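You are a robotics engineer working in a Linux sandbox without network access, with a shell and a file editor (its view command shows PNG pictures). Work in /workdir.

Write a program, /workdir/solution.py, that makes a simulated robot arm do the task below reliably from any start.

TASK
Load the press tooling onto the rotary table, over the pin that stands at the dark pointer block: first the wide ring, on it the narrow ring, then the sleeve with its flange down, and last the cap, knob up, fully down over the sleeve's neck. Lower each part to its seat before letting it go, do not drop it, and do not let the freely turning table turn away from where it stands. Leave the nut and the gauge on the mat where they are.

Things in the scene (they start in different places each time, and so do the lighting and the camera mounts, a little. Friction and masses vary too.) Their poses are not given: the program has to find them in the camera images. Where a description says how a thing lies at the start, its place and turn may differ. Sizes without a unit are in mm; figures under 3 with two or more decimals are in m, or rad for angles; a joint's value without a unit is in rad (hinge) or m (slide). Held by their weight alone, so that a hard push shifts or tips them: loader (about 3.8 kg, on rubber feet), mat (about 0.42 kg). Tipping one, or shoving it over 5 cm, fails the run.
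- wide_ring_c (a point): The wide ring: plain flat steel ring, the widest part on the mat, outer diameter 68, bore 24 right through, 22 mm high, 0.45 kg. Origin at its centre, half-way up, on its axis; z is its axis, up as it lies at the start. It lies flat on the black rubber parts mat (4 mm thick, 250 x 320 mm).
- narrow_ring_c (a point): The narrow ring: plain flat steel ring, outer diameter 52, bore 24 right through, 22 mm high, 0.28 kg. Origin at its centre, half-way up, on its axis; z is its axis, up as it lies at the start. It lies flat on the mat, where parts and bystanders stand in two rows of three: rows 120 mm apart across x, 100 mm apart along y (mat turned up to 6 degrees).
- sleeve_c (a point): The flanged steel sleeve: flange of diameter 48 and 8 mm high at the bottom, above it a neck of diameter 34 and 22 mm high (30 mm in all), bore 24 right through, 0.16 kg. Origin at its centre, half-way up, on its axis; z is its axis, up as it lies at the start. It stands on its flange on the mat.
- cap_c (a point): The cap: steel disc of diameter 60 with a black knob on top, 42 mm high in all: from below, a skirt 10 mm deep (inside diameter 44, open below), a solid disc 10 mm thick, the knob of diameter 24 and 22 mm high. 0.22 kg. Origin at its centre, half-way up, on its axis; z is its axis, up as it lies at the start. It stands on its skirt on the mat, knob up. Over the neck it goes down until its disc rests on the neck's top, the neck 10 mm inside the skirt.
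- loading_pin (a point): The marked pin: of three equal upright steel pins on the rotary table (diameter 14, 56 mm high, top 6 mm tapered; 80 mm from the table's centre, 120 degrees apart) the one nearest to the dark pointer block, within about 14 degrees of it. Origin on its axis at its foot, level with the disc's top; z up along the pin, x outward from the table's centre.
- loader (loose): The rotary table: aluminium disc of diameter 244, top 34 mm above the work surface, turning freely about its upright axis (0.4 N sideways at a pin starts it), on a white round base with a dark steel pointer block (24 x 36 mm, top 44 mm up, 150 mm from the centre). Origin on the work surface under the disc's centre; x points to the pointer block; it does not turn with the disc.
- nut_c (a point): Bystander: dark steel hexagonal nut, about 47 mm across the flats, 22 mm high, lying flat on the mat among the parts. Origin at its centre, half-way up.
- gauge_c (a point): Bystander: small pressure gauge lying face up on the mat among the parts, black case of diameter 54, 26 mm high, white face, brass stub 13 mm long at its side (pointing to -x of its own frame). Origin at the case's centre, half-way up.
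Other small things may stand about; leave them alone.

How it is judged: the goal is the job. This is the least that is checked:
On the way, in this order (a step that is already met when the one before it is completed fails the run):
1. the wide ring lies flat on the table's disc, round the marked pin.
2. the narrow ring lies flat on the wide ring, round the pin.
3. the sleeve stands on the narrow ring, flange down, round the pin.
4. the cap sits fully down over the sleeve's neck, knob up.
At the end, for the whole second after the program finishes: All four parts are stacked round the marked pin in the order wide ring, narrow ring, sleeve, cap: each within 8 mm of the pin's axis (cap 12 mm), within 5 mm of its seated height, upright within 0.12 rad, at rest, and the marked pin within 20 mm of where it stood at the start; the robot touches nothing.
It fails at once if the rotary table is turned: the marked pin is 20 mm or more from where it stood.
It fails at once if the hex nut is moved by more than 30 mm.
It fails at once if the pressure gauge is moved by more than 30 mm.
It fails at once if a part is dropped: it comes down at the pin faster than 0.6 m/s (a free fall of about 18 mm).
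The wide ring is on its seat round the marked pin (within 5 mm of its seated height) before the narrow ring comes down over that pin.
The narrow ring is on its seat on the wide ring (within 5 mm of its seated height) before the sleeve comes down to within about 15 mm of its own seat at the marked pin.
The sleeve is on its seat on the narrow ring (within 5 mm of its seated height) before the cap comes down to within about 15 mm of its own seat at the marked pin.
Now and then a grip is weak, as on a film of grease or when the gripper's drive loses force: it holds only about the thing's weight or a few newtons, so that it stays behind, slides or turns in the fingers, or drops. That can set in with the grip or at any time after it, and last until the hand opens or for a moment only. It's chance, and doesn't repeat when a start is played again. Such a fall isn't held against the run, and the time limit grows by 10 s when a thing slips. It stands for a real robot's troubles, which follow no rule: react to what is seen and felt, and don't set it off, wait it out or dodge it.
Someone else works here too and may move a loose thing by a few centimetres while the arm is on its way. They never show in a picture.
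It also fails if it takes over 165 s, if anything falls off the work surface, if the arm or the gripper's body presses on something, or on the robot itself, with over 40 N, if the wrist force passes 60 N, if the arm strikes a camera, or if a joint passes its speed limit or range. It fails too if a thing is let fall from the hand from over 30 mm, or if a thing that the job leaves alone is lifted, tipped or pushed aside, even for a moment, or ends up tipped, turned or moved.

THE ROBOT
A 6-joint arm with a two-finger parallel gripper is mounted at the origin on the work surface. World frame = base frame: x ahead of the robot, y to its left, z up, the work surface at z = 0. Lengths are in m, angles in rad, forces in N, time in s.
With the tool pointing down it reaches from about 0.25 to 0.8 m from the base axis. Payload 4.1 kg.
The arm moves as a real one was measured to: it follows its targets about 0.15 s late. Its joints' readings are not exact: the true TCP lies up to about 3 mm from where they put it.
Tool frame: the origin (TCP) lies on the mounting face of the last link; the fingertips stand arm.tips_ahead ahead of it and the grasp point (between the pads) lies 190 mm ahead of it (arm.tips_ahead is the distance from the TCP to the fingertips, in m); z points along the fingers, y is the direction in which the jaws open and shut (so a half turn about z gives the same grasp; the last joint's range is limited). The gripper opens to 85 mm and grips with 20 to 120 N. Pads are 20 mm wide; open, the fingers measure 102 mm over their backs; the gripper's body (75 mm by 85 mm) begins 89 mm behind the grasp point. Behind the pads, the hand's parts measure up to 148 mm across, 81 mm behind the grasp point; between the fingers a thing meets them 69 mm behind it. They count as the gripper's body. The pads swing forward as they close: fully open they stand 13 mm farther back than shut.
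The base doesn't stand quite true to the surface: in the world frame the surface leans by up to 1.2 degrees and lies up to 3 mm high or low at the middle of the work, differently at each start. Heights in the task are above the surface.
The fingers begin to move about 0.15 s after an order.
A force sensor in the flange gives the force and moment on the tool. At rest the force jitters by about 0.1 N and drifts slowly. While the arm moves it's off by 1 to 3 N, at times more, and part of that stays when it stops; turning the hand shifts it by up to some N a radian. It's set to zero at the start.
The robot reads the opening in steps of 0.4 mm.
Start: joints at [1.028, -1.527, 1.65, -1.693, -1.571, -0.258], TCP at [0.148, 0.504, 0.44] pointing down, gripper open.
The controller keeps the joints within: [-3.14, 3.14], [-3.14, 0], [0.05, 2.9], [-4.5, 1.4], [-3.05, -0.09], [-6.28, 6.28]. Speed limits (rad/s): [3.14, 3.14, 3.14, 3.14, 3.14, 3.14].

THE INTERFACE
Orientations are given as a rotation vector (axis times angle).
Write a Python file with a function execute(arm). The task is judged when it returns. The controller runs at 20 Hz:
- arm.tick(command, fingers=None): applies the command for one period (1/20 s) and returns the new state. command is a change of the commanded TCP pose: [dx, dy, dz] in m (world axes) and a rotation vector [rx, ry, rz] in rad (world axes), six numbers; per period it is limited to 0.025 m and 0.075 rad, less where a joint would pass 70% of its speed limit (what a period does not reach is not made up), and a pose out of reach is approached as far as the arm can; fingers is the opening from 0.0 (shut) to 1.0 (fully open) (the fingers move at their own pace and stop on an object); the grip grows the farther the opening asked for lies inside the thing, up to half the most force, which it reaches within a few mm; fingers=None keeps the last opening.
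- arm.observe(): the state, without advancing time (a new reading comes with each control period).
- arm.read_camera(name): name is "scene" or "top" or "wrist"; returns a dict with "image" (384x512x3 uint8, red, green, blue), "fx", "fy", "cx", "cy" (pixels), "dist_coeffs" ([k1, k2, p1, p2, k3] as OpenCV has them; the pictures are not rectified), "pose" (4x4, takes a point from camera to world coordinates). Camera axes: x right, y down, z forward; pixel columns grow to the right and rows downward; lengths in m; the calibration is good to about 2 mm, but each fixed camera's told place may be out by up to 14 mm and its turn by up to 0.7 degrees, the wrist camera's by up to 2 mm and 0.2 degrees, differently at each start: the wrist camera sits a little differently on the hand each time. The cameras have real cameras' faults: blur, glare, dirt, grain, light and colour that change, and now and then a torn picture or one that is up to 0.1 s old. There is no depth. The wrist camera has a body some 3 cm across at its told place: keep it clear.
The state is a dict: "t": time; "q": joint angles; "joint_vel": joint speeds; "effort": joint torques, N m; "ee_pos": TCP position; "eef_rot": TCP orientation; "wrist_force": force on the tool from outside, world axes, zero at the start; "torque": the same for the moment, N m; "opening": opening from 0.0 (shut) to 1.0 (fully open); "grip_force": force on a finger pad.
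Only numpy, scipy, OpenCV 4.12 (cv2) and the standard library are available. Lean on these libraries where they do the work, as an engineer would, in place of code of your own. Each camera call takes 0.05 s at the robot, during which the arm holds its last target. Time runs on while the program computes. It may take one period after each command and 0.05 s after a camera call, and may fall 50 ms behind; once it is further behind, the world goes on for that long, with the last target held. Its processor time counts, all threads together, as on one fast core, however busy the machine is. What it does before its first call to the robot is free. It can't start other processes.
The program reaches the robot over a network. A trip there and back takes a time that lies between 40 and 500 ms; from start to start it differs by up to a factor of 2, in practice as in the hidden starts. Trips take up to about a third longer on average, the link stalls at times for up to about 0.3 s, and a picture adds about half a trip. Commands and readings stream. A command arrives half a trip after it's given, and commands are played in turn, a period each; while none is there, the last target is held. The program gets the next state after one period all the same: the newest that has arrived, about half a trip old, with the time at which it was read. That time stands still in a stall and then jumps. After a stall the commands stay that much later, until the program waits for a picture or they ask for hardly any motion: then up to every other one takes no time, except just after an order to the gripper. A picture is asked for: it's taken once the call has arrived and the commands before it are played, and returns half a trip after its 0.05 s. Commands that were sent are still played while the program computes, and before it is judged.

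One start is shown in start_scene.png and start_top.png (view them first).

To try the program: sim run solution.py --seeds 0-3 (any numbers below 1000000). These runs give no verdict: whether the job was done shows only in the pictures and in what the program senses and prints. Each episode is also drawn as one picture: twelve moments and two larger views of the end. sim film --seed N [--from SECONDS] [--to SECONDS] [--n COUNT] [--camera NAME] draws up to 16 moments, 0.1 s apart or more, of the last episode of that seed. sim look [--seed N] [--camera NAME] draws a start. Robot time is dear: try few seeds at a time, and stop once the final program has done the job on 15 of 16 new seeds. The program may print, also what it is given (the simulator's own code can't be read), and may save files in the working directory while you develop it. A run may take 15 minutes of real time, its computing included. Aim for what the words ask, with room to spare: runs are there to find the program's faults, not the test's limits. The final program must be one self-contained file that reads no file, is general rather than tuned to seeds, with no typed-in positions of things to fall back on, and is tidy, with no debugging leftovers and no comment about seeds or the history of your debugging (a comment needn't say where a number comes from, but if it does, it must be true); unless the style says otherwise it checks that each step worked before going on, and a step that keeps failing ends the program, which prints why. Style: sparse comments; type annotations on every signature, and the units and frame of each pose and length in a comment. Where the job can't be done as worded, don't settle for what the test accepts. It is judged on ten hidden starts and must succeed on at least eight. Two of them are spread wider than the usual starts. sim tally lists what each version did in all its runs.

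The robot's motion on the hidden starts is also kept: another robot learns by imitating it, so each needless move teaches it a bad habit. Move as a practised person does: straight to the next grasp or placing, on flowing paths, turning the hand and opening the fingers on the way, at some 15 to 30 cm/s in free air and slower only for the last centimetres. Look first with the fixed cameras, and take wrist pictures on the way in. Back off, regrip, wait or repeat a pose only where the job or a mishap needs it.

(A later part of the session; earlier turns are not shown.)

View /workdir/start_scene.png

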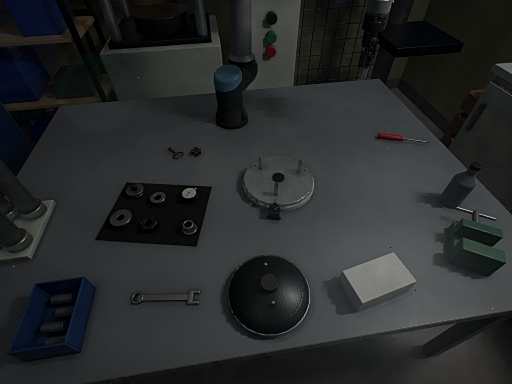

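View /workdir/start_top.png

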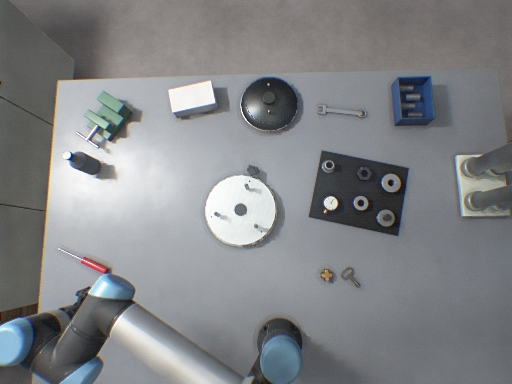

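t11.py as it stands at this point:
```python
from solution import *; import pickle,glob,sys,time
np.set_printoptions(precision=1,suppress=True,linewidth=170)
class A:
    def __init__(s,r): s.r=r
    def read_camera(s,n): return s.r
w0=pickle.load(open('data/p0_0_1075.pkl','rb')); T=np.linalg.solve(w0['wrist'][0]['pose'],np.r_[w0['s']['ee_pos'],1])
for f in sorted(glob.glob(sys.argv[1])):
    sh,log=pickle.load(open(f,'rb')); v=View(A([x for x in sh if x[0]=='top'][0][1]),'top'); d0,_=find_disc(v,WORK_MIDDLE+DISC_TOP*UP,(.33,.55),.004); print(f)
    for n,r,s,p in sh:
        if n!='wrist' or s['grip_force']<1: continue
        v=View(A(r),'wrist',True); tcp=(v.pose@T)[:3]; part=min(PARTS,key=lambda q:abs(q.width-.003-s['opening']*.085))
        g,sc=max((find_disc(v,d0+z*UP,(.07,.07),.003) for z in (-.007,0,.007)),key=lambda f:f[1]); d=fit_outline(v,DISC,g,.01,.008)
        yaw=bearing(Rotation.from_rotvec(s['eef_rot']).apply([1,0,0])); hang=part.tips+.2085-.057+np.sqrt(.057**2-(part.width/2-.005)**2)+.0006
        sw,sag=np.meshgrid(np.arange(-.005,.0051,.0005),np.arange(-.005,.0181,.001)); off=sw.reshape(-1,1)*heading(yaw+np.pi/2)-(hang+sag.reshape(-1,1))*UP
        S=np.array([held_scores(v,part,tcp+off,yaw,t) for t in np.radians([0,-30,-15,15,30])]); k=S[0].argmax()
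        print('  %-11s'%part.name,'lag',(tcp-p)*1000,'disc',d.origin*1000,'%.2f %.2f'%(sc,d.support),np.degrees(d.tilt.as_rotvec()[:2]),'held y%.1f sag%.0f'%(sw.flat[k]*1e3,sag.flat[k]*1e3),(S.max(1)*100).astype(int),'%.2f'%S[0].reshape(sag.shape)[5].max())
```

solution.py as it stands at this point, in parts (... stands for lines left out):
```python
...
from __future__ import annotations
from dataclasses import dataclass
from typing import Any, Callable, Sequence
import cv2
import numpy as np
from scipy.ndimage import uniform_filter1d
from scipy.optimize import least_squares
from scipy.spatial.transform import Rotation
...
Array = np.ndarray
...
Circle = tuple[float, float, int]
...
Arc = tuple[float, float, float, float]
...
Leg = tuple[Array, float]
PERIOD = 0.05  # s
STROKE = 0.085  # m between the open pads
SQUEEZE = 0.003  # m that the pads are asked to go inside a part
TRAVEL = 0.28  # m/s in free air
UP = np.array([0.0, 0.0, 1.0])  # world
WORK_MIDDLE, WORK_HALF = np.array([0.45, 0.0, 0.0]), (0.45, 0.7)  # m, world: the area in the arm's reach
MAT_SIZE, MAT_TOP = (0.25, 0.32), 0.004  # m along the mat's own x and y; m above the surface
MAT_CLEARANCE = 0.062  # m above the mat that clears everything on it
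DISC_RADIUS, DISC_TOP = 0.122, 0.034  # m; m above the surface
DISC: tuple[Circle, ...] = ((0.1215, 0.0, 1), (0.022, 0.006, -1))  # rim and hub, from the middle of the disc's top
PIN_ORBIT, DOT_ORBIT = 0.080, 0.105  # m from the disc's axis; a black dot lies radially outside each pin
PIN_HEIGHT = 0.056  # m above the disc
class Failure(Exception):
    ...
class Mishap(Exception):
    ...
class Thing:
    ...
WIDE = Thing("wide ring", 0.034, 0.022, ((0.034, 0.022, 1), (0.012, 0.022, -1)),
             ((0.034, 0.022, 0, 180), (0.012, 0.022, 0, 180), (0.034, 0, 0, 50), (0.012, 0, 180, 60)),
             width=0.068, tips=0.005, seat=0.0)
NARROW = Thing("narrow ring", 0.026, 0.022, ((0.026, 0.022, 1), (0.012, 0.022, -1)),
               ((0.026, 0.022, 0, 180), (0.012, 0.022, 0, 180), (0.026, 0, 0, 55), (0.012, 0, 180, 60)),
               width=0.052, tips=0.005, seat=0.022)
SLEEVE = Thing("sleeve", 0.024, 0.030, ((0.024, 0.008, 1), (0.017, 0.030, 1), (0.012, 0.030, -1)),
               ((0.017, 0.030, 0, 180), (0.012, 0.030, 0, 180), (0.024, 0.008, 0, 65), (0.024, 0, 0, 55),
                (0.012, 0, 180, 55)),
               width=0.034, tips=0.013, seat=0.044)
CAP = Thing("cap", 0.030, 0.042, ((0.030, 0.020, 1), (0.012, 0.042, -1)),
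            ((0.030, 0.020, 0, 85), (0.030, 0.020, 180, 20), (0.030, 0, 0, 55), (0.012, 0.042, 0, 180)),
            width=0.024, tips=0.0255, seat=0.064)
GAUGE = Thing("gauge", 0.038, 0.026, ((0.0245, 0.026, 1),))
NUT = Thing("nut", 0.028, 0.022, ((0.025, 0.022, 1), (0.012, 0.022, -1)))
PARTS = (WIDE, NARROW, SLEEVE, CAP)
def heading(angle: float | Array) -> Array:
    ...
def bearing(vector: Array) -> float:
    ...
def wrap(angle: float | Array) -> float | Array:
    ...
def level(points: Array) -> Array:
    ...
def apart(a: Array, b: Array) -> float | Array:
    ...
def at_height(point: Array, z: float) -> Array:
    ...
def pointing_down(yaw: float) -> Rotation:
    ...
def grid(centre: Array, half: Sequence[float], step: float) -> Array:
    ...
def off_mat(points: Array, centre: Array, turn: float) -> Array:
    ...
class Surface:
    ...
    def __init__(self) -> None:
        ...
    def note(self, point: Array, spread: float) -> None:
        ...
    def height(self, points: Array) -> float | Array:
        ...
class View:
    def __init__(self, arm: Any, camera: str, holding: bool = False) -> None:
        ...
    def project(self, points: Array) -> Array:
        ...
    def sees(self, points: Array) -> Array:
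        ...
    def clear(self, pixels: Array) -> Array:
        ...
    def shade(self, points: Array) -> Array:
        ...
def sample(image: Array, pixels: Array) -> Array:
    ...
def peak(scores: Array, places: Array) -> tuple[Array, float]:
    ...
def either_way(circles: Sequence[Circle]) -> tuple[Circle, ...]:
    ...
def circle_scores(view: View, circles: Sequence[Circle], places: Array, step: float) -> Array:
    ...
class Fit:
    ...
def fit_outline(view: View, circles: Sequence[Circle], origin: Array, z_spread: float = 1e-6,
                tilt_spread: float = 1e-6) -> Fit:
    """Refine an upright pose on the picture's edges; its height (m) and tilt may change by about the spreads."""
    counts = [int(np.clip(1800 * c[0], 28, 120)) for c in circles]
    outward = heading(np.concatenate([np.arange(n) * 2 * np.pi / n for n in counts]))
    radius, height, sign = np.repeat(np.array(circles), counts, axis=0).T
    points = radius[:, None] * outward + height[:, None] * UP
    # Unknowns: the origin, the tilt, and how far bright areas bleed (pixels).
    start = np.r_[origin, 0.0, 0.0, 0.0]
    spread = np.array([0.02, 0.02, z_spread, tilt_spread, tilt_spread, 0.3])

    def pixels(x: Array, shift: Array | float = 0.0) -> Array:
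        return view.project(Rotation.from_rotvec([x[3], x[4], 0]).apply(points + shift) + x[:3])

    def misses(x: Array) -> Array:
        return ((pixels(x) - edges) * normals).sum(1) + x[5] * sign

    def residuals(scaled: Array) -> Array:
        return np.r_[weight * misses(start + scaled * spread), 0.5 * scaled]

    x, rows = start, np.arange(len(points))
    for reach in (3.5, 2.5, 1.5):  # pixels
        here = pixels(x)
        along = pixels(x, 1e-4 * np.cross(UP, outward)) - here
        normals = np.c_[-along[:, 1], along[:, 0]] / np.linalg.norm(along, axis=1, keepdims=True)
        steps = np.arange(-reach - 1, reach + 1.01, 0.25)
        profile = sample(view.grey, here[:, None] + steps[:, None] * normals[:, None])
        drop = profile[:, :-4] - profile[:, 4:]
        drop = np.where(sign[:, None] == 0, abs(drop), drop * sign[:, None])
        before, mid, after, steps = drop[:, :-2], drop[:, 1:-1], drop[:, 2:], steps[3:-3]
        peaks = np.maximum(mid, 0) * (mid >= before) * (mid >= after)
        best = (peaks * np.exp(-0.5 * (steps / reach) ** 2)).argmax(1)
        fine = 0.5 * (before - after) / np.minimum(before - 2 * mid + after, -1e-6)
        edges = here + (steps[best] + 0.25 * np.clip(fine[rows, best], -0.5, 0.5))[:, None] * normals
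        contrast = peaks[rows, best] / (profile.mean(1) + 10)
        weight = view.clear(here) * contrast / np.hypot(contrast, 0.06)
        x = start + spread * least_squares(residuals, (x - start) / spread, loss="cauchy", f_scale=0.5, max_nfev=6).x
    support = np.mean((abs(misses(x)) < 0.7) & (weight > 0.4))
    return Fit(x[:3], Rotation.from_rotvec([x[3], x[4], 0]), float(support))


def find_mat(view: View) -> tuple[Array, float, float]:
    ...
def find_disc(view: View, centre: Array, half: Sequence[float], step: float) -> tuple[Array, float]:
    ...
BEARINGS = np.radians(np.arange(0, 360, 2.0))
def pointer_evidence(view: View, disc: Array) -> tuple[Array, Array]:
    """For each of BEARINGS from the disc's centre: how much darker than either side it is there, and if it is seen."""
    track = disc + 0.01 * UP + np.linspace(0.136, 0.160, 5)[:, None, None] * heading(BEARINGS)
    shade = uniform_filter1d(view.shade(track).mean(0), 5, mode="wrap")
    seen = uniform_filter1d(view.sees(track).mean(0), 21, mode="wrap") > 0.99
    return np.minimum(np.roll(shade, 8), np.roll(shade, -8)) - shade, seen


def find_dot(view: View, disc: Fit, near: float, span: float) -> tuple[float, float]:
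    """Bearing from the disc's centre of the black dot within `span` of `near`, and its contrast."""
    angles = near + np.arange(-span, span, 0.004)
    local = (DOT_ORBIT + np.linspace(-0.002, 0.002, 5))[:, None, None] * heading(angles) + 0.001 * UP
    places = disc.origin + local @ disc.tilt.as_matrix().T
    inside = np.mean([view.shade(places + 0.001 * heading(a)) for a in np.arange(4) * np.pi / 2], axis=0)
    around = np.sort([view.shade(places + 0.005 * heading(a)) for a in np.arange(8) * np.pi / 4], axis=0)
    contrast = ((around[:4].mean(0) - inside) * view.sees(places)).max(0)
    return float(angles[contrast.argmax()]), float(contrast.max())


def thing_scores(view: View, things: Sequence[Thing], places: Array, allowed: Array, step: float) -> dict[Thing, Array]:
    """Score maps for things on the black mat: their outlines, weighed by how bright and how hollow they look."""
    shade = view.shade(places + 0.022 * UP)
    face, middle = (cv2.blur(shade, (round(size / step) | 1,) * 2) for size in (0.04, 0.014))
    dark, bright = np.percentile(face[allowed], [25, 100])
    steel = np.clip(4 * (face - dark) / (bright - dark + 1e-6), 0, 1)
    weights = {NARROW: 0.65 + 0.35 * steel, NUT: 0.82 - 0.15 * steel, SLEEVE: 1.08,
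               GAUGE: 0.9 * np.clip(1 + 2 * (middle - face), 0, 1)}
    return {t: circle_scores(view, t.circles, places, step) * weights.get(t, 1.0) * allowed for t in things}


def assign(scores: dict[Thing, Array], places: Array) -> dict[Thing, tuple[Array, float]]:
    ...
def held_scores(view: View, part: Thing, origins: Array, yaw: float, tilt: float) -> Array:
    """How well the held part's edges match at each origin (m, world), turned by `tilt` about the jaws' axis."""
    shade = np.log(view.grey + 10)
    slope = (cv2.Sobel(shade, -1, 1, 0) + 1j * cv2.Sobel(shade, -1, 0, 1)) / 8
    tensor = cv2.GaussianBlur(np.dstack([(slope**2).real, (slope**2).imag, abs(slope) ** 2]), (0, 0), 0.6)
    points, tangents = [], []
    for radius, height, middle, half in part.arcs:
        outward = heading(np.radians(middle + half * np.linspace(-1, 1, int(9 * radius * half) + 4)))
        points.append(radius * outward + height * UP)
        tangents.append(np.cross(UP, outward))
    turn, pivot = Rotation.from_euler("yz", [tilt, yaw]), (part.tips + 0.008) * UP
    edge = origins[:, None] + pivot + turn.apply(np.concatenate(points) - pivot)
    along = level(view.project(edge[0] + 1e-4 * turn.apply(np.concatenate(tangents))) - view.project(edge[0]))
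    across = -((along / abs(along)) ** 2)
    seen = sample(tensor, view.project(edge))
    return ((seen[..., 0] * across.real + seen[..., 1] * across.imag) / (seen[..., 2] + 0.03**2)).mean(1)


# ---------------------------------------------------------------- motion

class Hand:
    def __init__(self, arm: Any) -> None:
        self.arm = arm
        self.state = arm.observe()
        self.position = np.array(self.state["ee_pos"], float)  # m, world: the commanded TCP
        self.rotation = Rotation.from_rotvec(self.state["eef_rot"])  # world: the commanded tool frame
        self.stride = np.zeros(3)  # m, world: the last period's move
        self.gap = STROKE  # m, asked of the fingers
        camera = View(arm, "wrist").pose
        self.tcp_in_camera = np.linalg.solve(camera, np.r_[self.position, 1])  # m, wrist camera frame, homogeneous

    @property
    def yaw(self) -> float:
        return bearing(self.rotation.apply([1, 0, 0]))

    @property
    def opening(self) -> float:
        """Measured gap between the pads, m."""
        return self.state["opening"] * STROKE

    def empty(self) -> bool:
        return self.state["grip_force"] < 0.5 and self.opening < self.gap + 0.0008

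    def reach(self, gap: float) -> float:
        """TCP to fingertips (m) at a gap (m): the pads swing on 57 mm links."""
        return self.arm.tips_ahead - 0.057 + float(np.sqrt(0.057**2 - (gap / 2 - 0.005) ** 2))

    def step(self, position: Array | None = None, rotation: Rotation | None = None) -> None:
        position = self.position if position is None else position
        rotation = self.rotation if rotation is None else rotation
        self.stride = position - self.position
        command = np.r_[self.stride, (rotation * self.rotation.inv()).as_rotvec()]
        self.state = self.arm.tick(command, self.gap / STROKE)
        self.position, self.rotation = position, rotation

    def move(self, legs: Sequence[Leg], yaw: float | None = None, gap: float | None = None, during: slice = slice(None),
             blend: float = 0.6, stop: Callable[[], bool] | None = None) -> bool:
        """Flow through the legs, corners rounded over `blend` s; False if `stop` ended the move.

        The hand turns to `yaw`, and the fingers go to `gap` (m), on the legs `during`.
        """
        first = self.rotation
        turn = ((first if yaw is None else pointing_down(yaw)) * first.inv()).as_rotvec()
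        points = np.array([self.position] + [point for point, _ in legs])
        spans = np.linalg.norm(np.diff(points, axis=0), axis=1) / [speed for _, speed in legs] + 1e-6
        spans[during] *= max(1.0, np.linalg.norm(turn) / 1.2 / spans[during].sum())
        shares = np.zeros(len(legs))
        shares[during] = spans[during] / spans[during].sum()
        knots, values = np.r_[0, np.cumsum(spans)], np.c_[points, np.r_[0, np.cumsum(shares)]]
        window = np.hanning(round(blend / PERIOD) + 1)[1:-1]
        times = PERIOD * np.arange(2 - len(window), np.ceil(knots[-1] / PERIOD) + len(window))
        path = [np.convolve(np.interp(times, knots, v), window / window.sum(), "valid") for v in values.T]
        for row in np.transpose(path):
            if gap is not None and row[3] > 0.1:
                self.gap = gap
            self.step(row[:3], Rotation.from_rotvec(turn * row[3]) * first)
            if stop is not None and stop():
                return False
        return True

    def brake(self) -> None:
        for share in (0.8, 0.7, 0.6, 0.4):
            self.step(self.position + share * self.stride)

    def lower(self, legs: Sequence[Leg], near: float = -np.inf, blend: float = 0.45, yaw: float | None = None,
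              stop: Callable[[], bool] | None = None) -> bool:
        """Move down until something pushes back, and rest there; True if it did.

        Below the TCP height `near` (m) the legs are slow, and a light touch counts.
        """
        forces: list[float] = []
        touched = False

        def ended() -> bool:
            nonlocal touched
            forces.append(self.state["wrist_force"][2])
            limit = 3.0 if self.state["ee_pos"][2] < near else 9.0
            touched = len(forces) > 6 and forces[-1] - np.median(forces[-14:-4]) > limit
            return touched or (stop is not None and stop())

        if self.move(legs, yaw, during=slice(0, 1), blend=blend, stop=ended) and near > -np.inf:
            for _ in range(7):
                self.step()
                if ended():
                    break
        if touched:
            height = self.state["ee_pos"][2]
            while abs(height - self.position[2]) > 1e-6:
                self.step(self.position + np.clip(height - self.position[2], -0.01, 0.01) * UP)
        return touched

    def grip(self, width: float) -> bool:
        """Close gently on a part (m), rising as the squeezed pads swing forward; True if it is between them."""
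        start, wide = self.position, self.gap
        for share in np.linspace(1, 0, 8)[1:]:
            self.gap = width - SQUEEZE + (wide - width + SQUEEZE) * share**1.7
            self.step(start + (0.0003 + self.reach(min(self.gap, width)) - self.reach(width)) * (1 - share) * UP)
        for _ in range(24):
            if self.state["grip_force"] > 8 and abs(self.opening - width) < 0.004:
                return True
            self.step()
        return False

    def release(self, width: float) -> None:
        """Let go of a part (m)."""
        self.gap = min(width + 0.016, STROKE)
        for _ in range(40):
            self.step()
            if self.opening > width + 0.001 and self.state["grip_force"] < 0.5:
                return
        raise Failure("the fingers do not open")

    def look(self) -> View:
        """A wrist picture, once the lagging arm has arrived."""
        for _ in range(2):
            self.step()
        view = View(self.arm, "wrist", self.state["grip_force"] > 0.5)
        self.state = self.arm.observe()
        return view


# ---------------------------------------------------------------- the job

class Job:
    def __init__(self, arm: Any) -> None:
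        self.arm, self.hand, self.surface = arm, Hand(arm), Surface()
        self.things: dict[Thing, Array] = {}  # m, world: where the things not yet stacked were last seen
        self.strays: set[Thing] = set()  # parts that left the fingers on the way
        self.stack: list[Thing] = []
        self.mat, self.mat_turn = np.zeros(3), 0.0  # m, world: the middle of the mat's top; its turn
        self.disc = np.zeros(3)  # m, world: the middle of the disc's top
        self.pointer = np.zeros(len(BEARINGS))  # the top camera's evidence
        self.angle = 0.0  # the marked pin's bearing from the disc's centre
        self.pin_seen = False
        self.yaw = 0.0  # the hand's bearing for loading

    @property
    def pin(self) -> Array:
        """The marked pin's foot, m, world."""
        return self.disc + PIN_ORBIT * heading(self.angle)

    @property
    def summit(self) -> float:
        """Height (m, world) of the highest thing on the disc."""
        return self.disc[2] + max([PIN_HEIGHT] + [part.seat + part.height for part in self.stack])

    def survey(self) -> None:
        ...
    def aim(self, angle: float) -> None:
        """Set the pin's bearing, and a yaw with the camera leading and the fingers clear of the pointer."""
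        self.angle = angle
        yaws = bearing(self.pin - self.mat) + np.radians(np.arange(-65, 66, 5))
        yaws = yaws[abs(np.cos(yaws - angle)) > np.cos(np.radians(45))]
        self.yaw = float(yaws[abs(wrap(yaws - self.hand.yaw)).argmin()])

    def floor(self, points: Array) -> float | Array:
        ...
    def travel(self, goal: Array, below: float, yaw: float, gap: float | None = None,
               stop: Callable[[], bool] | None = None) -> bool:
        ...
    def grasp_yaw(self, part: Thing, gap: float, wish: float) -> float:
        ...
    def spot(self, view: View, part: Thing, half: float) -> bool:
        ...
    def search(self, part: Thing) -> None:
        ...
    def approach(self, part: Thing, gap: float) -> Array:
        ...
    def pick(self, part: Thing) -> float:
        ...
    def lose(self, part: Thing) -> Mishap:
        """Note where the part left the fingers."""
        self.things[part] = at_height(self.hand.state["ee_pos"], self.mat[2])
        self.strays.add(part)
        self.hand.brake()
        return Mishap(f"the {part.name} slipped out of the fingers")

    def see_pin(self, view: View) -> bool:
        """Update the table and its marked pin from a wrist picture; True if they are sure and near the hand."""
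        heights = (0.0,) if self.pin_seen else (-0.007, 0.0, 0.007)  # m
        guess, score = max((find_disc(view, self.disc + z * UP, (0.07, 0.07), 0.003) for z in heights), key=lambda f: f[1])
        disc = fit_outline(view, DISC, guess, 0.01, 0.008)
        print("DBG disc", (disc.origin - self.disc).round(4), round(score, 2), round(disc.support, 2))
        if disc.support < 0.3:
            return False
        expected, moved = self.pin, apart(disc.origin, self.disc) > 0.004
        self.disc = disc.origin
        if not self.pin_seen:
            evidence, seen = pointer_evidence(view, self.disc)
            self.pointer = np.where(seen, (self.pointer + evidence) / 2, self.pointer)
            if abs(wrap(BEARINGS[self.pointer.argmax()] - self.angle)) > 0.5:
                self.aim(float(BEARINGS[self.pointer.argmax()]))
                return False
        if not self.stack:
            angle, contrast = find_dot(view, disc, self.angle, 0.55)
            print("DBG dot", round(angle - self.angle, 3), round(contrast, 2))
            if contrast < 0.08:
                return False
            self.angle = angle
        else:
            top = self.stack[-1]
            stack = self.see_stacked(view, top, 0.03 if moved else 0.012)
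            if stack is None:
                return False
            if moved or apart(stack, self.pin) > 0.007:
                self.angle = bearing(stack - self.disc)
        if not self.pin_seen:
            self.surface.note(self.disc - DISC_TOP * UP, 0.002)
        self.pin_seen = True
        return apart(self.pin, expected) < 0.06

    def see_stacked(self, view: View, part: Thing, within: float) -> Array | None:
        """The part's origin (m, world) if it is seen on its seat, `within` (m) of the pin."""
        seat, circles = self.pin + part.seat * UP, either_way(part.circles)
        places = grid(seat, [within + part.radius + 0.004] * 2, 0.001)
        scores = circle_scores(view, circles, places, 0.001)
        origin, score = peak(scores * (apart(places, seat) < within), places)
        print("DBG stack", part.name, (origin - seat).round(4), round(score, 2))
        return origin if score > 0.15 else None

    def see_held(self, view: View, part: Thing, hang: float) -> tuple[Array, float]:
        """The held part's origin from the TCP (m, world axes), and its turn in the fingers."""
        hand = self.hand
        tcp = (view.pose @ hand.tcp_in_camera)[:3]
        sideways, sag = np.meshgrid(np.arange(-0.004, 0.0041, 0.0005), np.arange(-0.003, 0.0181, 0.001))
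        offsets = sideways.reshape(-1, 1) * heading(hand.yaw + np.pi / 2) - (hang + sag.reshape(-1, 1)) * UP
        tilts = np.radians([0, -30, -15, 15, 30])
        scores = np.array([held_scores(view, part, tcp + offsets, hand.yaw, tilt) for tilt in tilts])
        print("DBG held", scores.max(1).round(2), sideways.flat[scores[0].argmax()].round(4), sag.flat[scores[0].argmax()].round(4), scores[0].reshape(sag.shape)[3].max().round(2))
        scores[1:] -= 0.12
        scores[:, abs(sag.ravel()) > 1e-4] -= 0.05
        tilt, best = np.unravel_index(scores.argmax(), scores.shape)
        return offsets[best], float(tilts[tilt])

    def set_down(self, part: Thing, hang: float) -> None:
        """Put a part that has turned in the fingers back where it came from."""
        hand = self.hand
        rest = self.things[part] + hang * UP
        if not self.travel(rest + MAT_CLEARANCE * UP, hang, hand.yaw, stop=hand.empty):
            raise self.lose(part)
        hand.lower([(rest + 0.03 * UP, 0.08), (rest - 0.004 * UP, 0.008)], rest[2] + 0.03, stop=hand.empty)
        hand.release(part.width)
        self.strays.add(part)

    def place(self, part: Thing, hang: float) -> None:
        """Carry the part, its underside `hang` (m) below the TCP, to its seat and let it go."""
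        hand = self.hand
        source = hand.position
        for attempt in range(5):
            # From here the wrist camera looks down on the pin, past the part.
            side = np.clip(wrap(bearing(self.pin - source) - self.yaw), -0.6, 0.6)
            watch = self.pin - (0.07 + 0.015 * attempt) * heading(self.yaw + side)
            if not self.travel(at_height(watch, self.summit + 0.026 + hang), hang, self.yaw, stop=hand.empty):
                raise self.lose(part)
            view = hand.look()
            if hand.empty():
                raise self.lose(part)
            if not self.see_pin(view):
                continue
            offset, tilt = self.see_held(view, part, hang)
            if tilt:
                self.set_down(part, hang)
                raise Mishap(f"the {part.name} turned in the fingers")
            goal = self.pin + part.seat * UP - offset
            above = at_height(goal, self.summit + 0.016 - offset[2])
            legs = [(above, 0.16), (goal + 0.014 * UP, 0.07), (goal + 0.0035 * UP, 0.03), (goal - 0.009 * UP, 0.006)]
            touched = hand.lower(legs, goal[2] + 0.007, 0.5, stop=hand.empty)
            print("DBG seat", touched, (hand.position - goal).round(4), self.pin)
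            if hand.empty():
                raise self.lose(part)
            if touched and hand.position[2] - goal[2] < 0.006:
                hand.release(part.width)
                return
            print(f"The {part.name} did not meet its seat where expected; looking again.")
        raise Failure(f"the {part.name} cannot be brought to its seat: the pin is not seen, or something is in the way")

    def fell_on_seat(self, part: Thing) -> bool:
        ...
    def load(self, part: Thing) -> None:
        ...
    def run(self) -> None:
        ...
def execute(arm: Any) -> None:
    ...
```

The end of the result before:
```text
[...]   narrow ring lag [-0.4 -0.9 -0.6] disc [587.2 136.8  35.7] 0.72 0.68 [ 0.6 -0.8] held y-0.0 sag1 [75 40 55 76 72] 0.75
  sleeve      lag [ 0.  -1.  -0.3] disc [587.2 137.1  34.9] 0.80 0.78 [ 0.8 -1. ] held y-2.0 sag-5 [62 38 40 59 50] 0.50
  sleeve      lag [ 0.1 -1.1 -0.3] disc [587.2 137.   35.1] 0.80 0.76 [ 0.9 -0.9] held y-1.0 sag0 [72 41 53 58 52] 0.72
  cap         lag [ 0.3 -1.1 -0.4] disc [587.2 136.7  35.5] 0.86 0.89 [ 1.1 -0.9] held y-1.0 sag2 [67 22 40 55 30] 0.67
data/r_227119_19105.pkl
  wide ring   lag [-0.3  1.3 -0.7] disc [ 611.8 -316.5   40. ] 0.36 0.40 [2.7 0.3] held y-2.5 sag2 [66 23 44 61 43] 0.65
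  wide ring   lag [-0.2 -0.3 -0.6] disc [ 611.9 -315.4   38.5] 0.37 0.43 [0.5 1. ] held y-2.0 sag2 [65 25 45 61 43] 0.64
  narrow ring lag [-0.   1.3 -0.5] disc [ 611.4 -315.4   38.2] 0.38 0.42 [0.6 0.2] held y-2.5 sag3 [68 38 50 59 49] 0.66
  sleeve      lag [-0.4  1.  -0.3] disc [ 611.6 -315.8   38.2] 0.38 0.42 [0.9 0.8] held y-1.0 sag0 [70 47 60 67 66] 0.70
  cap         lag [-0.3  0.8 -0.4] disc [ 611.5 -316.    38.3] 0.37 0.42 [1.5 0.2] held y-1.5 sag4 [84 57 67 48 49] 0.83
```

```bash
cd /workdir; python - <<'E'
s=open('solution.py').read()
def rep(a,b,n=1):
    global s
    assert s.count(a)>=1,a
    s=s.replace(a,b)
rep('''        return np.r_[weight * misses(start + scaled * spread), 0.5 * scaled]
''','''        miss = weight * misses(start + scaled * spread)
        return np.r_[np.sign(miss) * np.sqrt(np.log1p((2 * miss) ** 2)), 2 * scaled]  # Cauchy loss on the edges only
''')
rep('loss="cauchy", f_scale=0.5, max_nfev=6','max_nfev=6')
rep('support = np.mean((abs(misses(x)) < 0.7) & (weight > 0.4))','support = np.sum((abs(misses(x)) < 0.7) & (weight > 0.4)) / max(view.clear(here).sum(), len(points) / 2)')
open('solution.py','w').write(s)
s=open('t11.py').read()
rep("sw,sag=np.meshgrid(np.arange(-.005,.0051,.0005),np.arange(-.005,.0181,.001)); off=","sw,sag,fx=np.meshgrid(np.arange(-.004,.0041,.0005),np.arange(0,.0181,.002),np.arange(-.004,.0041,.001)); off=fx.reshape(-1,1)*heading(yaw)+")
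rep("'held y%.1f sag%.0f'%(sw.flat[k]*1e3,sag.flat[k]*1e3)","'held x%.1f y%.1f sag%.0f'%(fx.flat[k]*1e3,sw.flat[k]*1e3,sag.flat[k]*1e3)")
rep("'%.2f'%S[0].reshape(sag.shape)[5].max()","(S[0].reshape(sag.shape).max((1,2))*100).astype(int)[::2],'%.2f'%S[0].reshape(sag.shape)[0,:,4].max()")
rep("'lag',(tcp-p)*1000,","")
open('t11.py','w').write(s)
E
python t11.py 'data/r_*'
```

```text
data/r_226114_7986.pkl
  wide ring   disc [ 586.8 -285.4   34.8] 0.84 0.87 [ 0.2 -0.1] held x-1.0 y-1.5 sag2 [59 18 40 53 40] [59 59 54 44 36] 0.59
  narrow ring disc [ 586.8 -285.3   34.9] 0.84 0.88 [ 0.2 -0.1] held x0.0 y-2.0 sag0 [54 37 35 41 41] [54 51 49 43 30] 0.54
  sleeve      disc [ 586.8 -285.4   34.8] 0.84 0.81 [ 0.2 -0.1] held x-1.0 y-1.5 sag0 [70 41 47 66 64] [70 68 67 64 59] 0.67
  cap         disc [ 586.9 -285.1   35.1] 0.87 0.86 [ 0.2 -0.1] held x-3.0 y-1.5 sag8 [63 39 64 49 39] [61 62 63 62 54] 0.60
data/r_226119_7987.pkl
  wide ring   disc [554.9 276.2  35.1] 0.78 0.88 [-0.2  0.2] held x0.0 y0.0 sag0 [58 35 42 50 46] [58 56 55 47 39] 0.58
  narrow ring disc [554.8 276.   35. ] 0.79 0.83 [-0.2  0.2] held x-2.0 y0.5 sag4 [65 34 45 56 53] [64 65 62 54 43] 0.63
  sleeve      disc [554.9 275.8  35.5] 0.78 0.73 [-0.1  0.2] held x-1.0 y1.0 sag0 [65 42 49 58 63] [65 63 61 56 52] 0.64
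  cap         disc [555.4 275.7  36.1] 0.78 0.64 [-0.1  0.1] held x-2.0 y1.5 sag4 [67 44 56 54 42] [66 67 65 61 59] 0.65
data/r_227079_19102.pkl
  wide ring   disc [ 486.1 -284.7   32.3] 0.37 0.57 [-0.2 -0. ] held x0.0 y-2.0 sag0 [59 28 40 51 42] [59 56 53 42 33] 0.60
  narrow ring disc [ 483.3 -285.4   31. ] 0.35 0.73 [-0.1 -0.1] held x0.0 y-2.0 sag0 [56 32 38 52 46] [56 52 49 41 40] 0.56
  sleeve      disc [ 483.4 -285.3   31.4] 0.35 0.79 [-0.1 -0.1] held x1.0 y-0.5 sag0 [57 36 48 58 60] [57 55 56 54 54] 0.56
  cap         disc [ 483.1 -285.3   32.3] 0.34 0.77 [-0.1 -0.1] held x0.0 y-2.0 sag2 [73 35 59 52 47] [73 72 71 68 65] 0.72
data/r_227081_19106.pkl
  wide ring   disc [531.5 319.3  38.4] 0.76 0.92 [ 0.7 -0.3] held x-4.0 y-2.0 sag8 [63 33 44 54 49] [59 62 63 56 43] 0.59
  wide ring   disc [531.6 318.9  38.5] 0.76 0.91 [ 0.5 -0.2] held x-3.0 y-2.0 sag6 [66 35 49 58 50] [65 65 65 59 46] 0.66
  narrow ring disc [531.4 319.1  38.6] 0.76 0.86 [ 0.6 -0.3] held x0.0 y-2.0 sag0 [59 43 43 53 51] [59 57 56 52 47] 0.59
  sleeve      disc [531.2 318.9  39. ] 0.78 0.78 [ 0.6 -0.3] held x0.0 y-2.0 sag0 [62 37 46 67 57] [62 62 60 55 51] 0.63
  cap         disc [531.6 319.   39.2] 0.86 0.88 [ 0.4 -0.2] held x-2.0 y-2.0 sag2 [73 30 48 58 40] [73 73 71 66 59] 0.69
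data/r_227099_19104.pkl
  wide ring   disc [587.5 137.   35.7] 0.75 0.85 [ 0.3 -0.5] held x1.0 y-1.5 sag6 [81 43 61 75 63] [78 81 80 79 74] 0.67
  narrow ring disc [587.3 136.9  36.1] 0.72 0.75 [ 0.2 -0.4] held x-1.0 y0.0 sag4 [76 46 55 77 71] [75 76 75 74 68] 0.75
  sleeve      disc [587.5 137.2  35.4] 0.80 0.90 [ 0.4 -0.5] held x-3.0 y-1.0 sag0 [64 44 58 60 52] [64 63 59 57 52] 0.50
  sleeve      disc [587.5 137.2  35.4] 0.80 0.87 [ 0.3 -0.4] held x0.0 y-1.0 sag0 [72 45 59 62 58] [72 70 68 64 60] 0.72
  cap         disc [587.5 136.9  36. ] 0.86 0.91 [ 0.5 -0.4] held x-1.0 y-0.5 sag2 [67 24 47 58 37] [67 67 66 64 60] 0.67
data/r_227119_19105.pkl
  wide ring   disc [ 611.2 -315.2   38. ] 0.36 0.79 [0.1 0.1] held x1.0 y-2.5 sag0 [66 28 48 62 54] [66 64 59 51 41] 0.65
  wide ring   disc [ 611.3 -315.2   37.8] 0.37 0.83 [0.1 0.1] held x0.0 y-2.0 sag2 [65 31 50 61 54] [64 64 60 53 39] 0.64
  narrow ring disc [ 611.2 -315.    38.2] 0.38 0.83 [0.1 0.1] held x0.0 y-2.5 sag2 [67 47 52 63 57] [67 67 67 62 52] 0.66
  sleeve      disc [ 611.2 -315.1   38.3] 0.38 0.84 [0.1 0.1] held x-2.0 y-2.0 sag6 [70 49 63 67 64] [70 70 70 69 63] 0.70
  cap         disc [ 611.3 -315.    38.2] 0.37 0.83 [0.1 0.1] held x1.0 y-1.0 sag0 [86 57 67 64 53] [86 84 81 76 76] 0.82
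```

```bash
cd /workdir; python - <<'E'
s=open('solution.py').read()
def rep(a,b,n=1):
    global s
    assert s.count(a)>=1,a
    s=s.replace(a,b)
def between(a,b,new):
    global s
    i=s.index(a); j=s.index(b,i); s=s[:i]+new+s[j:]
between('def find_dot','def thing_scores','''def find_pin(view: View, disc: Fit, near: float) -> tuple[Array, float]:
    """The foot (m, world) of the pin at about the bearing `near` from the disc's centre, and its dot's contrast."""
    radii = DOT_ORBIT + np.linspace(-0.003, 0.003, 13)[:, None, None]
    outward = heading(near + np.arange(-0.55, 0.55, 0.004)) @ disc.tilt.as_matrix().T
    dots = disc.origin + radii * outward + 0.001 * UP
    inside = np.mean([view.shade(dots + 0.001 * heading(a)) for a in np.arange(4) * np.pi / 2], axis=0)
    around = np.sort([view.shade(dots + 0.005 * heading(a)) for a in np.arange(8) * np.pi / 4], axis=0)
    feet = disc.origin + (radii + PIN_ORBIT - DOT_ORBIT) * outward
    return peak((around[:4].mean(0) - inside) * view.sees(dots), feet)


''')
between('    def look(self)','# ---------------------------------------------------------------- the job','''    def look(self) -> View:
        """A wrist picture, once the lagging arm has arrived."""
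        for settle in (4, 1, 1):
            for _ in range(settle):
                self.step()
            view = View(self.arm, "wrist", self.state["grip_force"] > 0.5)
            if apart(self.tcp_in(view), self.position) < 0.0012:
                break
        self.state = self.arm.observe()
        return view

    def tcp_in(self, view: View) -> Array:
        """Where the TCP was (m, world) when a wrist picture was taken."""
        return (view.pose @ self.tcp_in_camera)[:3]


''')
rep('''        self.angle = 0.0  # the marked pin's bearing from the disc's centre
        self.pin_seen = False
''','''        self.pin = np.zeros(3)  # m, world: the marked pin's foot
        self.pin_seen = False
        self.centring: list[float] = []  # m along the jaws: where the wrist camera saw the held parts
        self.seat_error = 0.0  # m that the seats are felt higher than they look
''')
between('''    def pin(self)''','''    @property
    def summit''','''    def angle(self) -> float:
        """The marked pin's bearing from the disc's centre."""
        return bearing(self.pin - self.disc)

''')
rep('''        self.angle = angle
        yaws = bearing''','''        self.pin = self.disc + PIN_ORBIT * heading(angle)
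        yaws = bearing''')
between('    def see_pin','    def see_stacked','''    def see_pin(self, view: View) -> bool:
        """Update the table and its marked pin from a wrist picture; True if they are sure and near the hand."""
        heights = (0.0,) if self.pin_seen else (-0.007, 0.0, 0.007)  # m
        guesses = [find_disc(view, self.disc + z * UP, (0.07, 0.07), 0.003)[0] for z in heights]
        disc = max((fit_outline(view, DISC, guess, 0.01, 0.015) for guess in guesses), key=lambda fit: fit.support)
        print("DBG disc", (disc.origin - self.disc).round(4), round(disc.support, 2))
        if disc.support < 0.45:
            return False
        expected, shift = self.pin, disc.origin - self.disc
        moved = np.hypot(*shift[:2]) > 0.005
        if moved or not self.stack:
            self.disc, self.pin = disc.origin, self.pin + shift
        if self.stack:
            top = self.see_stacked(view, self.stack[-1], 0.03 if moved else 0.015)
            if top is None:
                return False
            trust = 1.0 if moved or apart(top, self.pin) > 0.006 else 0.5 * (self.stack[-1] is SLEEVE)
            self.pin = self.pin + trust * at_height(top - self.pin, 0.0)
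        else:
            evidence, seen = pointer_evidence(view, self.disc)
            self.pointer = np.where(seen, (self.pointer + evidence) / 2, self.pointer)
            pointer = float(BEARINGS[self.pointer.argmax()])
            if abs(wrap(pointer - self.angle)) > 0.55:
                self.aim(pointer)
                return False
            pin, contrast = find_pin(view, disc, pointer)
            print("DBG dot", (pin - self.pin).round(4), round(contrast, 2), apart(pin, self.disc))
            if contrast < 0.1:
                return False
            self.pin, self.pin_seen = pin, True
            self.surface.note(self.disc - DISC_TOP * UP, 0.002)
        return apart(self.pin, expected) < 0.06

''')
between('    def see_held','    def set_down','''    def see_held(self, view: View, part: Thing, hang: float) -> tuple[Array, float, bool]:
        """The held part's level offset from the TCP (m, world axes), how far it may have slid down (m), and if it turned.

        The camera looks at it aslant, so a part farther from the camera's side looks like one held higher.
        """
        hand = self.hand
        ahead, across = heading(hand.yaw), heading(hand.yaw + np.pi / 2)
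        side, sag = (a.reshape(-1, 1) for a in np.meshgrid(np.arange(-8, 9) * 0.0005, np.arange(-9, 19) * 0.001))
        offsets = side * across + 0.39 * np.minimum(sag, 0) * ahead - np.maximum(sag, 0) * UP
        origins = hand.tcp_in(view) - hang * UP + offsets
        upright, *turned = (held_scores(view, part, origins, hand.yaw, np.radians(t)) for t in (0, -30, -15, 15, 30))
        best = np.argmax(upright - 0.04 * (abs(sag[:, 0]) > 0.0005))
        print("DBG held", upright.max().round(2), np.max(turned, axis=1).round(2), side[best], sag[best], sag[upright.argmax()])
        self.centring.append(float(side[best, 0]))
        offset = np.mean(self.centring) * across + (offsets[best] @ ahead) * ahead
        return offset, max(float(sag[best, 0]), 0.0), np.max(turned) > upright.max() + 0.12

''')
rep('[(rest + 0.03 * UP, 0.08), (rest - 0.004 * UP, 0.008)], rest[2] + 0.03','[(rest + 0.022 * UP, 0.08), (rest - 0.004 * UP, 0.008)], rest[2] + 0.025')
between('            offset, tilt = self.see_held','''            print(f"The {part.name} did not meet''','''            offset, sag, turned = self.see_held(view, part, hang)
            if turned:
                self.set_down(part, hang)
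                raise Mishap(f"the {part.name} turned in the fingers")
            seated = self.pin - offset + (part.seat + self.seat_error + hang) * UP  # the TCP, had nothing slid
            goal = seated + sag * UP
            above = at_height(goal, self.summit + 0.016 + hang + sag)
            legs = [(above, 0.16), (goal + 0.014 * UP, 0.07), (goal + 0.0035 * UP, 0.03), (seated - 0.009 * UP, 0.006)]
            touched = hand.lower(legs, goal[2] + 0.007, 0.5, stop=hand.empty)
            print("DBG seat", touched, (hand.position - goal)[2].round(4), self.seat_error, self.pin)
            if hand.empty():
                raise self.lose(part)
            if touched and hand.position[2] - goal[2] < 0.006:
                if not sag:
                    self.seat_error += 0.6 * np.clip(hand.position[2] - goal[2], -0.003, 0.003)
                hand.release(part.width)
                return
''')
rep("self.summit + 0.026 + hang","self.summit + 0.028 + hang")
open('solution.py','w').write(s)
E
cat > hook.txt <<'E'

_rng=np.random.default_rng()
def _hook(s,c,f):
    d=s.__dict__.setdefault('d',dict(done=set(),n=0,left=0,at=0))
    g=s.log[-1][2]['grip_force'] if s.log else 0
    if g>5 and f<.8:
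        if d['n']==0: d['at']=int(_rng.integers(16,42))
        d['n']+=1
        k=round(f*85)
        if k not in d['done'] and d['n']==d['at']: d['done'].add(k); d['left']=5; print('HOOK drop',k,s.p,s.log[-1][2]['t'])
    elif g<.1: d['n']=0
    if d['left']>0: d['left']-=1; f=f+3.6/85
    return c,f
E
cat solution.py hook.txt wrap.txt > dev.py; sim run dev.py --seeds 7-9 | cut -c1-230
```

```text
seed 7: ran (77.48 s, 1.03 s of it while the program computed)
  peaks (forces smoothed over 0.04 s; joint_speed as a share of its limit): {'wrist_N': 22.07, 'joint_speed': 0.37}
  printed:
    DBG top 0.92 0.88 0.59 {'wide ring': 0.98, 'narrow ring': 0.98, 'cap': 0.95, 'sleeve': 0.94, 'gauge': 0.89, 'nut': 0.74}
    DBG spot {'wide ring': (0.98, 0.002), 'gauge': (0.28, 0.124), 'cap': (0.26, 0.052), 'narrow ring': (0.12, 0.16), 'nut': (0.1, 0.218), 'sleeve': (0.09, 0.234)}
    DBG pick wide ring [ 0.0019 -0.0015 -0.    ] 0.99
    Mishap at 6.5 s: the wide ring slipped out of the fingers.
    DBG spot {'wide ring': (1.13, 0.0), 'gauge': (0.28, 0.125), 'cap': (0.26, 0.049), 'narrow ring': (0.12, 0.159), 'sleeve': (0.12, 0.175), 'nut': (0.1, 0.302)}
    DBG pick wide ring [ 0.0005 -0.0013 -0.    ] 0.9
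    HOOK drop 65 [0.5234 0.0907 0.3169] 10.3917
    Mishap at 11.2 s: the wide ring slipped out of the fingers.
    DBG spot {'wide ring': (0.74, 0.042), 'gauge': (0.29, 0.357), 'nut': (0.24, 0.407), 'cap': (0.18, 0.269), 'narrow ring': (0.13, 0.457), 'sleeve': (0.11, 0.49)}
    DBG pick wide ring [-0.0003 -0.0421  0.    ] 0.66
    DBG spot {'wide ring': (0.75, 0.004), 'cap': (0.29, 0.25), 'sleeve': (0.25, 0.37), 'gauge': (0.23, 0.335), 'narrow ring': (0.2, 0.336), 'nut': (0.09, 0.428)}
    DBG pick wide ring [ 0.0019  0.0012 -0.    ] 0.8
    DBG disc [0.0038 0.0006 0.0076] 0.74
    DBG dot [ 0.0106  0.0023 -0.0008] 0.74 0.07699549310081177
    DBG held 0.7 [0.36 0.46 0.62 0.53] [0.0005] [0.] [-0.001]
    DBG seat True -0.0035 0.0 [0.49   0.3108 0.0408]
    DBG spot {'narrow ring': (0.98, 0.003), 'cap': (0.26, 0.054), 'sleeve': (0.2, 0.265), 'gauge': (0.15, 0.065), 'nut': (0.13, 0.127)}
    DBG pick narrow ring [-0.0016 -0.003  -0.0006] 0.99
    HOOK drop 49 [0.5517 0.1034 0.3295] 27.6833
    Mishap at 28.5 s: the narrow ring slipped out of the fingers.
    DBG spot {'narrow ring': (0.79, 0.038), 'cap': (0.35, 0.394), 'gauge': (0.27, 0.357), 'nut': (0.2, 0.418), 'sleeve': (0.16, 0.439)}
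    DBG pick narrow ring [ 0.0193 -0.0332 -0.    ] 0.7
    DBG disc [ 0.0013  0.0005 -0.0002] 0.83
    DBG stack wide ring [0.002 0.002 0.   ] 0.68
    DBG held 0.67 [0.43 0.52 0.65 0.58] [-0.0005] [0.] [0.001]
    DBG seat True 0.005 -0.0018 [0.49   0.3108 0.0408]
    DBG spot {'sleeve': (0.95, 0.004), 'gauge': (0.32, 0.226), 'cap': (0.2, 0.145), 'nut': (0.15, 0.028)}
    DBG pick sleeve [-0.0014 -0.0032  0.0009] 0.84
    HOOK drop 31 [ 0.6521 -0.2373  0.2888] 41.375
    Mishap at 42.2 s: the sleeve slipped out of the fingers.
    DBG spot {'sleeve': (0.87, 0.051), 'cap': (0.29, 0.053), 'gauge': (0.18, 0.063), 'nut': (0.14, 0.139)}
    DBG pick sleeve [ 0.0111 -0.0507 -0.0009] 0.76
    DBG spot {'sleeve': (1.05, 0.0), 'gauge': (0.24, 0.125), 'cap': (0.18, 0.133), 'nut': (0.08, 0.109)}
    DBG pick sleeve [ 0.0009  0.0001 -0.    ] 0.81
    DBG disc [ 0.0011  0.0004 -0.0003] 0.77
    DBG stack narrow ring [0. 0. 0.] 0.79
    DBG held 0.68 [0.37 0.45 0.64 0.54] [0.] [0.] [0.001]
    DBG seat True -0.0023 0.0 [0.49   0.3108 0.0408]
    DBG spot {'cap': (0.9, 0.0), 'gauge': (0.2, 0.085), 'nut': (0.1, 0.186)}
    DBG pick cap [-0.0002 -0.0016 -0.0037] 0.93
    Mishap at 57.4 s: the cap slipped out of the fingers.
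    DBG spot {'cap': (0.98, 0.0), 'gauge': (0.22, 0.084), 'nut': (0.09, 0.18)}
    DBG pick cap [ 0.0004 -0.0005 -0.    ] 0.84
    HOOK drop 21 [0.4833 0.2056 0.3762] 61.7083
    Mishap at 63.0 s: the cap slipped out of the fingers.
    DBG spot {'cap': (0.57, 0.012), 'gauge': (0.42, 0.402), 'nut': (0.3, 0.621)}
    DBG spot {'cap': (0.56, 0.012), 'gauge': (0.42, 0.402), 'nut': (0.31, 0.623)}
    DBG spot {'cap': (0.71, 0.013), 'gauge': (0.4, 0.351), 'nut': (0.36, 0.624)}
    DBG spot {'cap': (0.68, 0.002), 'gauge': (0.45, 0.406), 'nut': (0.27, 0.62)}
    DBG pick cap [0.0007 0.0017 0.    ] 0.67
    DBG disc [-0.0006 -0.0006  0.0033] 0.85
    DBG stack sleeve [0.001 0.001 0.   ] 0.62
    DBG held 0.64 [0.26 0.54 0.49 0.38] [-0.001] [0.005] [0.005]
    DBG seat True -0.0032 -0.001395141287440893 [0.4905 0.3113 0.0408]
    DBG stack cap [0.003 0.001 0.   ] 0.63
    All four parts are stacked over the marked pin.
    data/r_227417_23972.pkl
seed 8: ran (29.55 s, 0.94 s of it while the program computed)
  peaks (forces smoothed over 0.04 s; joint_speed as a share of its limit): {'wrist_N': 5.88, 'joint_speed': 0.4}
  printed:
    DBG top 0.87 0.84 0.39 {'narrow ring': 0.99, 'wide ring': 0.98, 'cap': 0.95, 'sleeve': 0.92, 'gauge': 0.89, 'nut': 0.65}
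    DBG spot {'wide ring': (0.98, 0.006), 'gauge': (0.76, 0.009), 'cap': (0.32, 0.178), 'narrow ring': (0.17, 0.219), 'nut': (0.13, 0.127), 'sleeve': (0.05, 0.202)}
    DBG pick wide ring [-0.0028  0.0053 -0.0006] 1.0
    HOOK drop 65 [ 0.5729 -0.0294  0.3189] 7.2083
    Mishap at 8.1 s: the wide ring slipped out of the fingers.
    DBG spot {'wide ring': (0.56, 0.098), 'gauge': (0.38, 0.22), 'narrow ring': (0.21, 0.368), 'cap': (0.17, 0.3), 'sleeve': (0.11, 0.305), 'nut': (0.1, 0.556)}
    DBG spot {'gauge': (0.64, 0.004), 'wide ring': (0.56, 0.097), 'cap': (0.5, 0.009), 'narrow ring': (0.21, 0.368), 'sleeve': (0.16, 0.341), 'nut': (0.15, 0.398)}
    DBG spot {'gauge': (0.88, 0.0), 'cap': (0.61, 0.005), 'wide ring': (0.6, 0.095), 'sleeve': (0.26, 0.58), 'nut': (0.25, 0.171), 'narrow ring': (0.2, 0.502)}
    DBG spot {'wide ring': (0.67, 0.01), 'gauge': (0.35, 0.255), 'narrow ring': (0.23, 0.404), 'cap': (0.22, 0.243), 'sleeve': (0.17, 0.288), 'nut': (0.09, 0.317)}
    DBG pick wide ring [ 0.0018  0.0103 -0.    ] 0.27
    Mishap at 19.1 s: no firm grip on the wide ring.
    DBG spot {'wide ring': (0.67, 0.015), 'gauge': (0.35, 0.252), 'narrow ring': (0.19, 0.397), 'sleeve': (0.18, 0.289), 'cap': (0.18, 0.242), 'nut': (0.09, 0.298)}
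    DBG pick wide ring [ 0.0053 -0.0122  0.    ] 0.38
    DBG spot {'wide ring': (0.66, 0.017), 'gauge': (0.37, 0.253), 'cap': (0.19, 0.244), 'narrow ring': (0.19, 0.412), 'sleeve': (0.17, 0.289), 'nut': (0.08, 0.356)}
    DBG pick wide ring [-0.0055  0.016  -0.    ] 0.22
    DBG spot {'wide ring': (0.67, 0.017), 'gauge': (0.34, 0.253), 'cap': (0.22, 0.221), 'sleeve': (0.18, 0.289), 'narrow ring': (0.17, 0.413), 'nut': (0.09, 0.298)}
    DBG pick wide ring [ 0.0056 -0.0143  0.    ] 0.3
    DBG spot {'wide ring': (0.66, 0.017), 'gauge': (0.38, 0.253), 'cap': (0.19, 0.244), 'narrow ring': (0.19, 0.412), 'sleeve': (0.17, 0.289), 'nut': (0.09, 0.356)}
    DBG pick wide ring [-0.0049  0.016  -0.    ] 0.27
    DBG spot {'wide ring': (0.66, 0.017), 'gauge': (0.35, 0.253), 'cap': (0.22, 0.221), 'sleeve': (0.18, 0.289), 'narrow ring': (0.17, 0.413), 'nut': (0.1, 0.298)}
    DBG pick wide ring [ 0.0056 -0.0144  0.    ] 0.34
    Stopped: the wide ring cannot be located well enough to grasp it.
    data/r_227307_23974.pkl
seed 9: ran (68.72 s, 0.94 s of it while the program computed)
  peaks (forces smoothed over 0.04 s; joint_speed as a share of its limit): {'wrist_N': 16.69, 'joint_speed': 0.36}
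  printed:
    DBG top 0.87 0.69 0.4 {'narrow ring': 0.98, 'wide ring': 0.97, 'cap': 0.93, 'sleeve': 0.9, 'gauge': 0.88, 'nut': 0.59}
    DBG spot {'wide ring': (0.95, 0.012), 'cap': (0.8, 0.01), 'narrow ring': (0.69, 0.012), 'nut': (0.64, 0.013), 'gauge': (0.21, 0.179), 'sleeve': (0.07, 0.195)}
    DBG pick wide ring [-0.0093 -0.0073  0.0013] 0.99
    HOOK drop 65 [ 0.5011 -0.0905  0.2882] 7.25
    Mishap at 8.2 s: the wide ring slipped out of the fingers.
    DBG spot {'sleeve': (0.95, 0.001), 'narrow ring': (0.76, 0.001), 'wide ring': (0.43, 0.074), 'gauge': (0.39, 0.206), 'cap': (0.27, 0.097), 'nut': (0.1, 0.218)}
    DBG spot {'sleeve': (0.94, 0.0), 'gauge': (0.87, 0.004), 'narrow ring': (0.71, 0.0), 'wide ring': (0.43, 0.072), 'cap': (0.29, 0.097), 'nut': (0.13, 0.218)}
    DBG spot {'sleeve': (0.96, 0.0), 'wide ring': (0.96, 0.07), 'narrow ring': (0.95, 0.0), 'gauge': (0.89, 0.002), 'cap': (0.83, 0.002), 'nut': (0.6, 0.001)}
    DBG spot {'wide ring': (1.01, 0.002), 'narrow ring': (0.97, 0.003), 'sleeve': (0.95, 0.0), 'gauge': (0.37, 0.214), 'cap': (0.26, 0.096), 'nut': (0.16, 0.173)}
    DBG pick wide ring [ 0.0014  0.0001 -0.    ] 0.74
    DBG disc [-0.0089 -0.0074 -0.0026] 0.79
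    DBG dot [0.0079 0.0171 0.0004] 0.59 0.07999890505742818
    DBG held 0.59 [0.22 0.37 0.55 0.48] [-0.003] [0.005] [0.005]
    DBG seat True -0.001 0.0 [0.5609 0.2744 0.0319]
    DBG spot {'narrow ring': (0.97, 0.003), 'sleeve': (0.96, 0.0), 'nut': (0.73, 0.0), 'gauge': (0.51, 0.004), 'cap': (0.22, 0.16)}
    DBG pick narrow ring [ 0.0011 -0.0024 -0.0011] 0.99
    HOOK drop 49 [0.523  0.0783 0.3107] 26.3917
    Mishap at 27.3 s: the narrow ring slipped out of the fingers.
    DBG spot {'narrow ring': (0.84, 0.051), 'cap': (0.49, 0.395), 'gauge': (0.33, 0.276), 'nut': (0.16, 0.338), 'sleeve': (0.09, 0.099)}
    DBG pick narrow ring [-0.0088 -0.0505 -0.0331] 0.76
    DBG spot {'narrow ring': (1.03, 0.002), 'gauge': (0.3, 0.217), 'sleeve': (0.29, 0.016), 'cap': (0.27, 0.347), 'nut': (0.08, 0.27)}
    DBG pick narrow ring [-0.0001 -0.002   0.    ] 0.78
    DBG disc [-0.0046  0.0001  0.0065] 0.59
    DBG stack wide ring [0.    0.001 0.   ] 0.63
    DBG held 0.6 [0.35 0.44 0.59 0.55] [-0.0015] [-0.008] [-0.008]
    DBG seat True -0.0009 0.0 [0.5609 0.2744 0.0319]
    DBG spot {'sleeve': (1.01, 0.0), 'gauge': (0.44, 0.002), 'cap': (0.21, 0.236), 'nut': (0.14, 0.117)}
    DBG pick sleeve [-0.0001 -0.0005 -0.0004] 0.85
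    HOOK drop 31 [0.5538 0.2032 0.3362] 43.775
    DBG disc [-0.0047 -0.      0.0065] 0.67
    DBG stack narrow ring [-0.001  0.003  0.   ] 0.69
    DBG held 0.66 [0.36 0.45 0.61 0.6 ] [-0.002] [0.] [0.]
    DBG seat True -0.0001 -0.0005517543257489099 [0.5609 0.2744 0.0319]
    DBG spot {'cap': (0.86, 0.0), 'gauge': (0.18, 0.278), 'nut': (0.1, 0.217)}
    DBG pick cap [ 0.0018 -0.0025 -0.0044] 0.93
    HOOK drop 21 [0.567  0.0117 0.3395] 52.4667
    Mishap at 53.3 s: the cap slipped out of the fingers.
    DBG spot {'cap': (0.47, 0.04), 'gauge': (0.27, 0.202), 'nut': (0.12, 0.378)}
    DBG spot {'cap': (0.46, 0.04), 'gauge': (0.27, 0.204), 'nut': (0.12, 0.371)}
    DBG spot {'cap': (0.92, 0.041), 'gauge': (0.54, 0.473), 'nut': (0.19, 0.185)}
    DBG spot {'cap': (0.86, 0.003), 'gauge': (0.36, 0.216), 'nut': (0.13, 0.225)}
    DBG pick cap [-0.0004  0.0019 -0.    ] 0.67
    DBG disc [-0.0038  0.0006  0.0058] 0.75
    DBG stack sleeve [0.    0.001 0.   ] 0.56
    DBG held 0.58 [0.31 0.54 0.54 0.46] [-0.001] [0.] [0.002]
    DBG seat True 0.0005 -0.0006137706411110111 [0.5609 0.2749 0.0319]
    DBG stack cap [0.001 0.    0.   ] 0.61
    All four parts are stacked over the marked pin.
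    data/r_227389_23973.pkl
seed 7 drawn, picture: /workdir/pics/film_14_7.png
seed 8 drawn, picture: /workdir/pics/film_14_8.png
seed 9 drawn, picture: /workdir/pics/film_14_9.png
3 run
```

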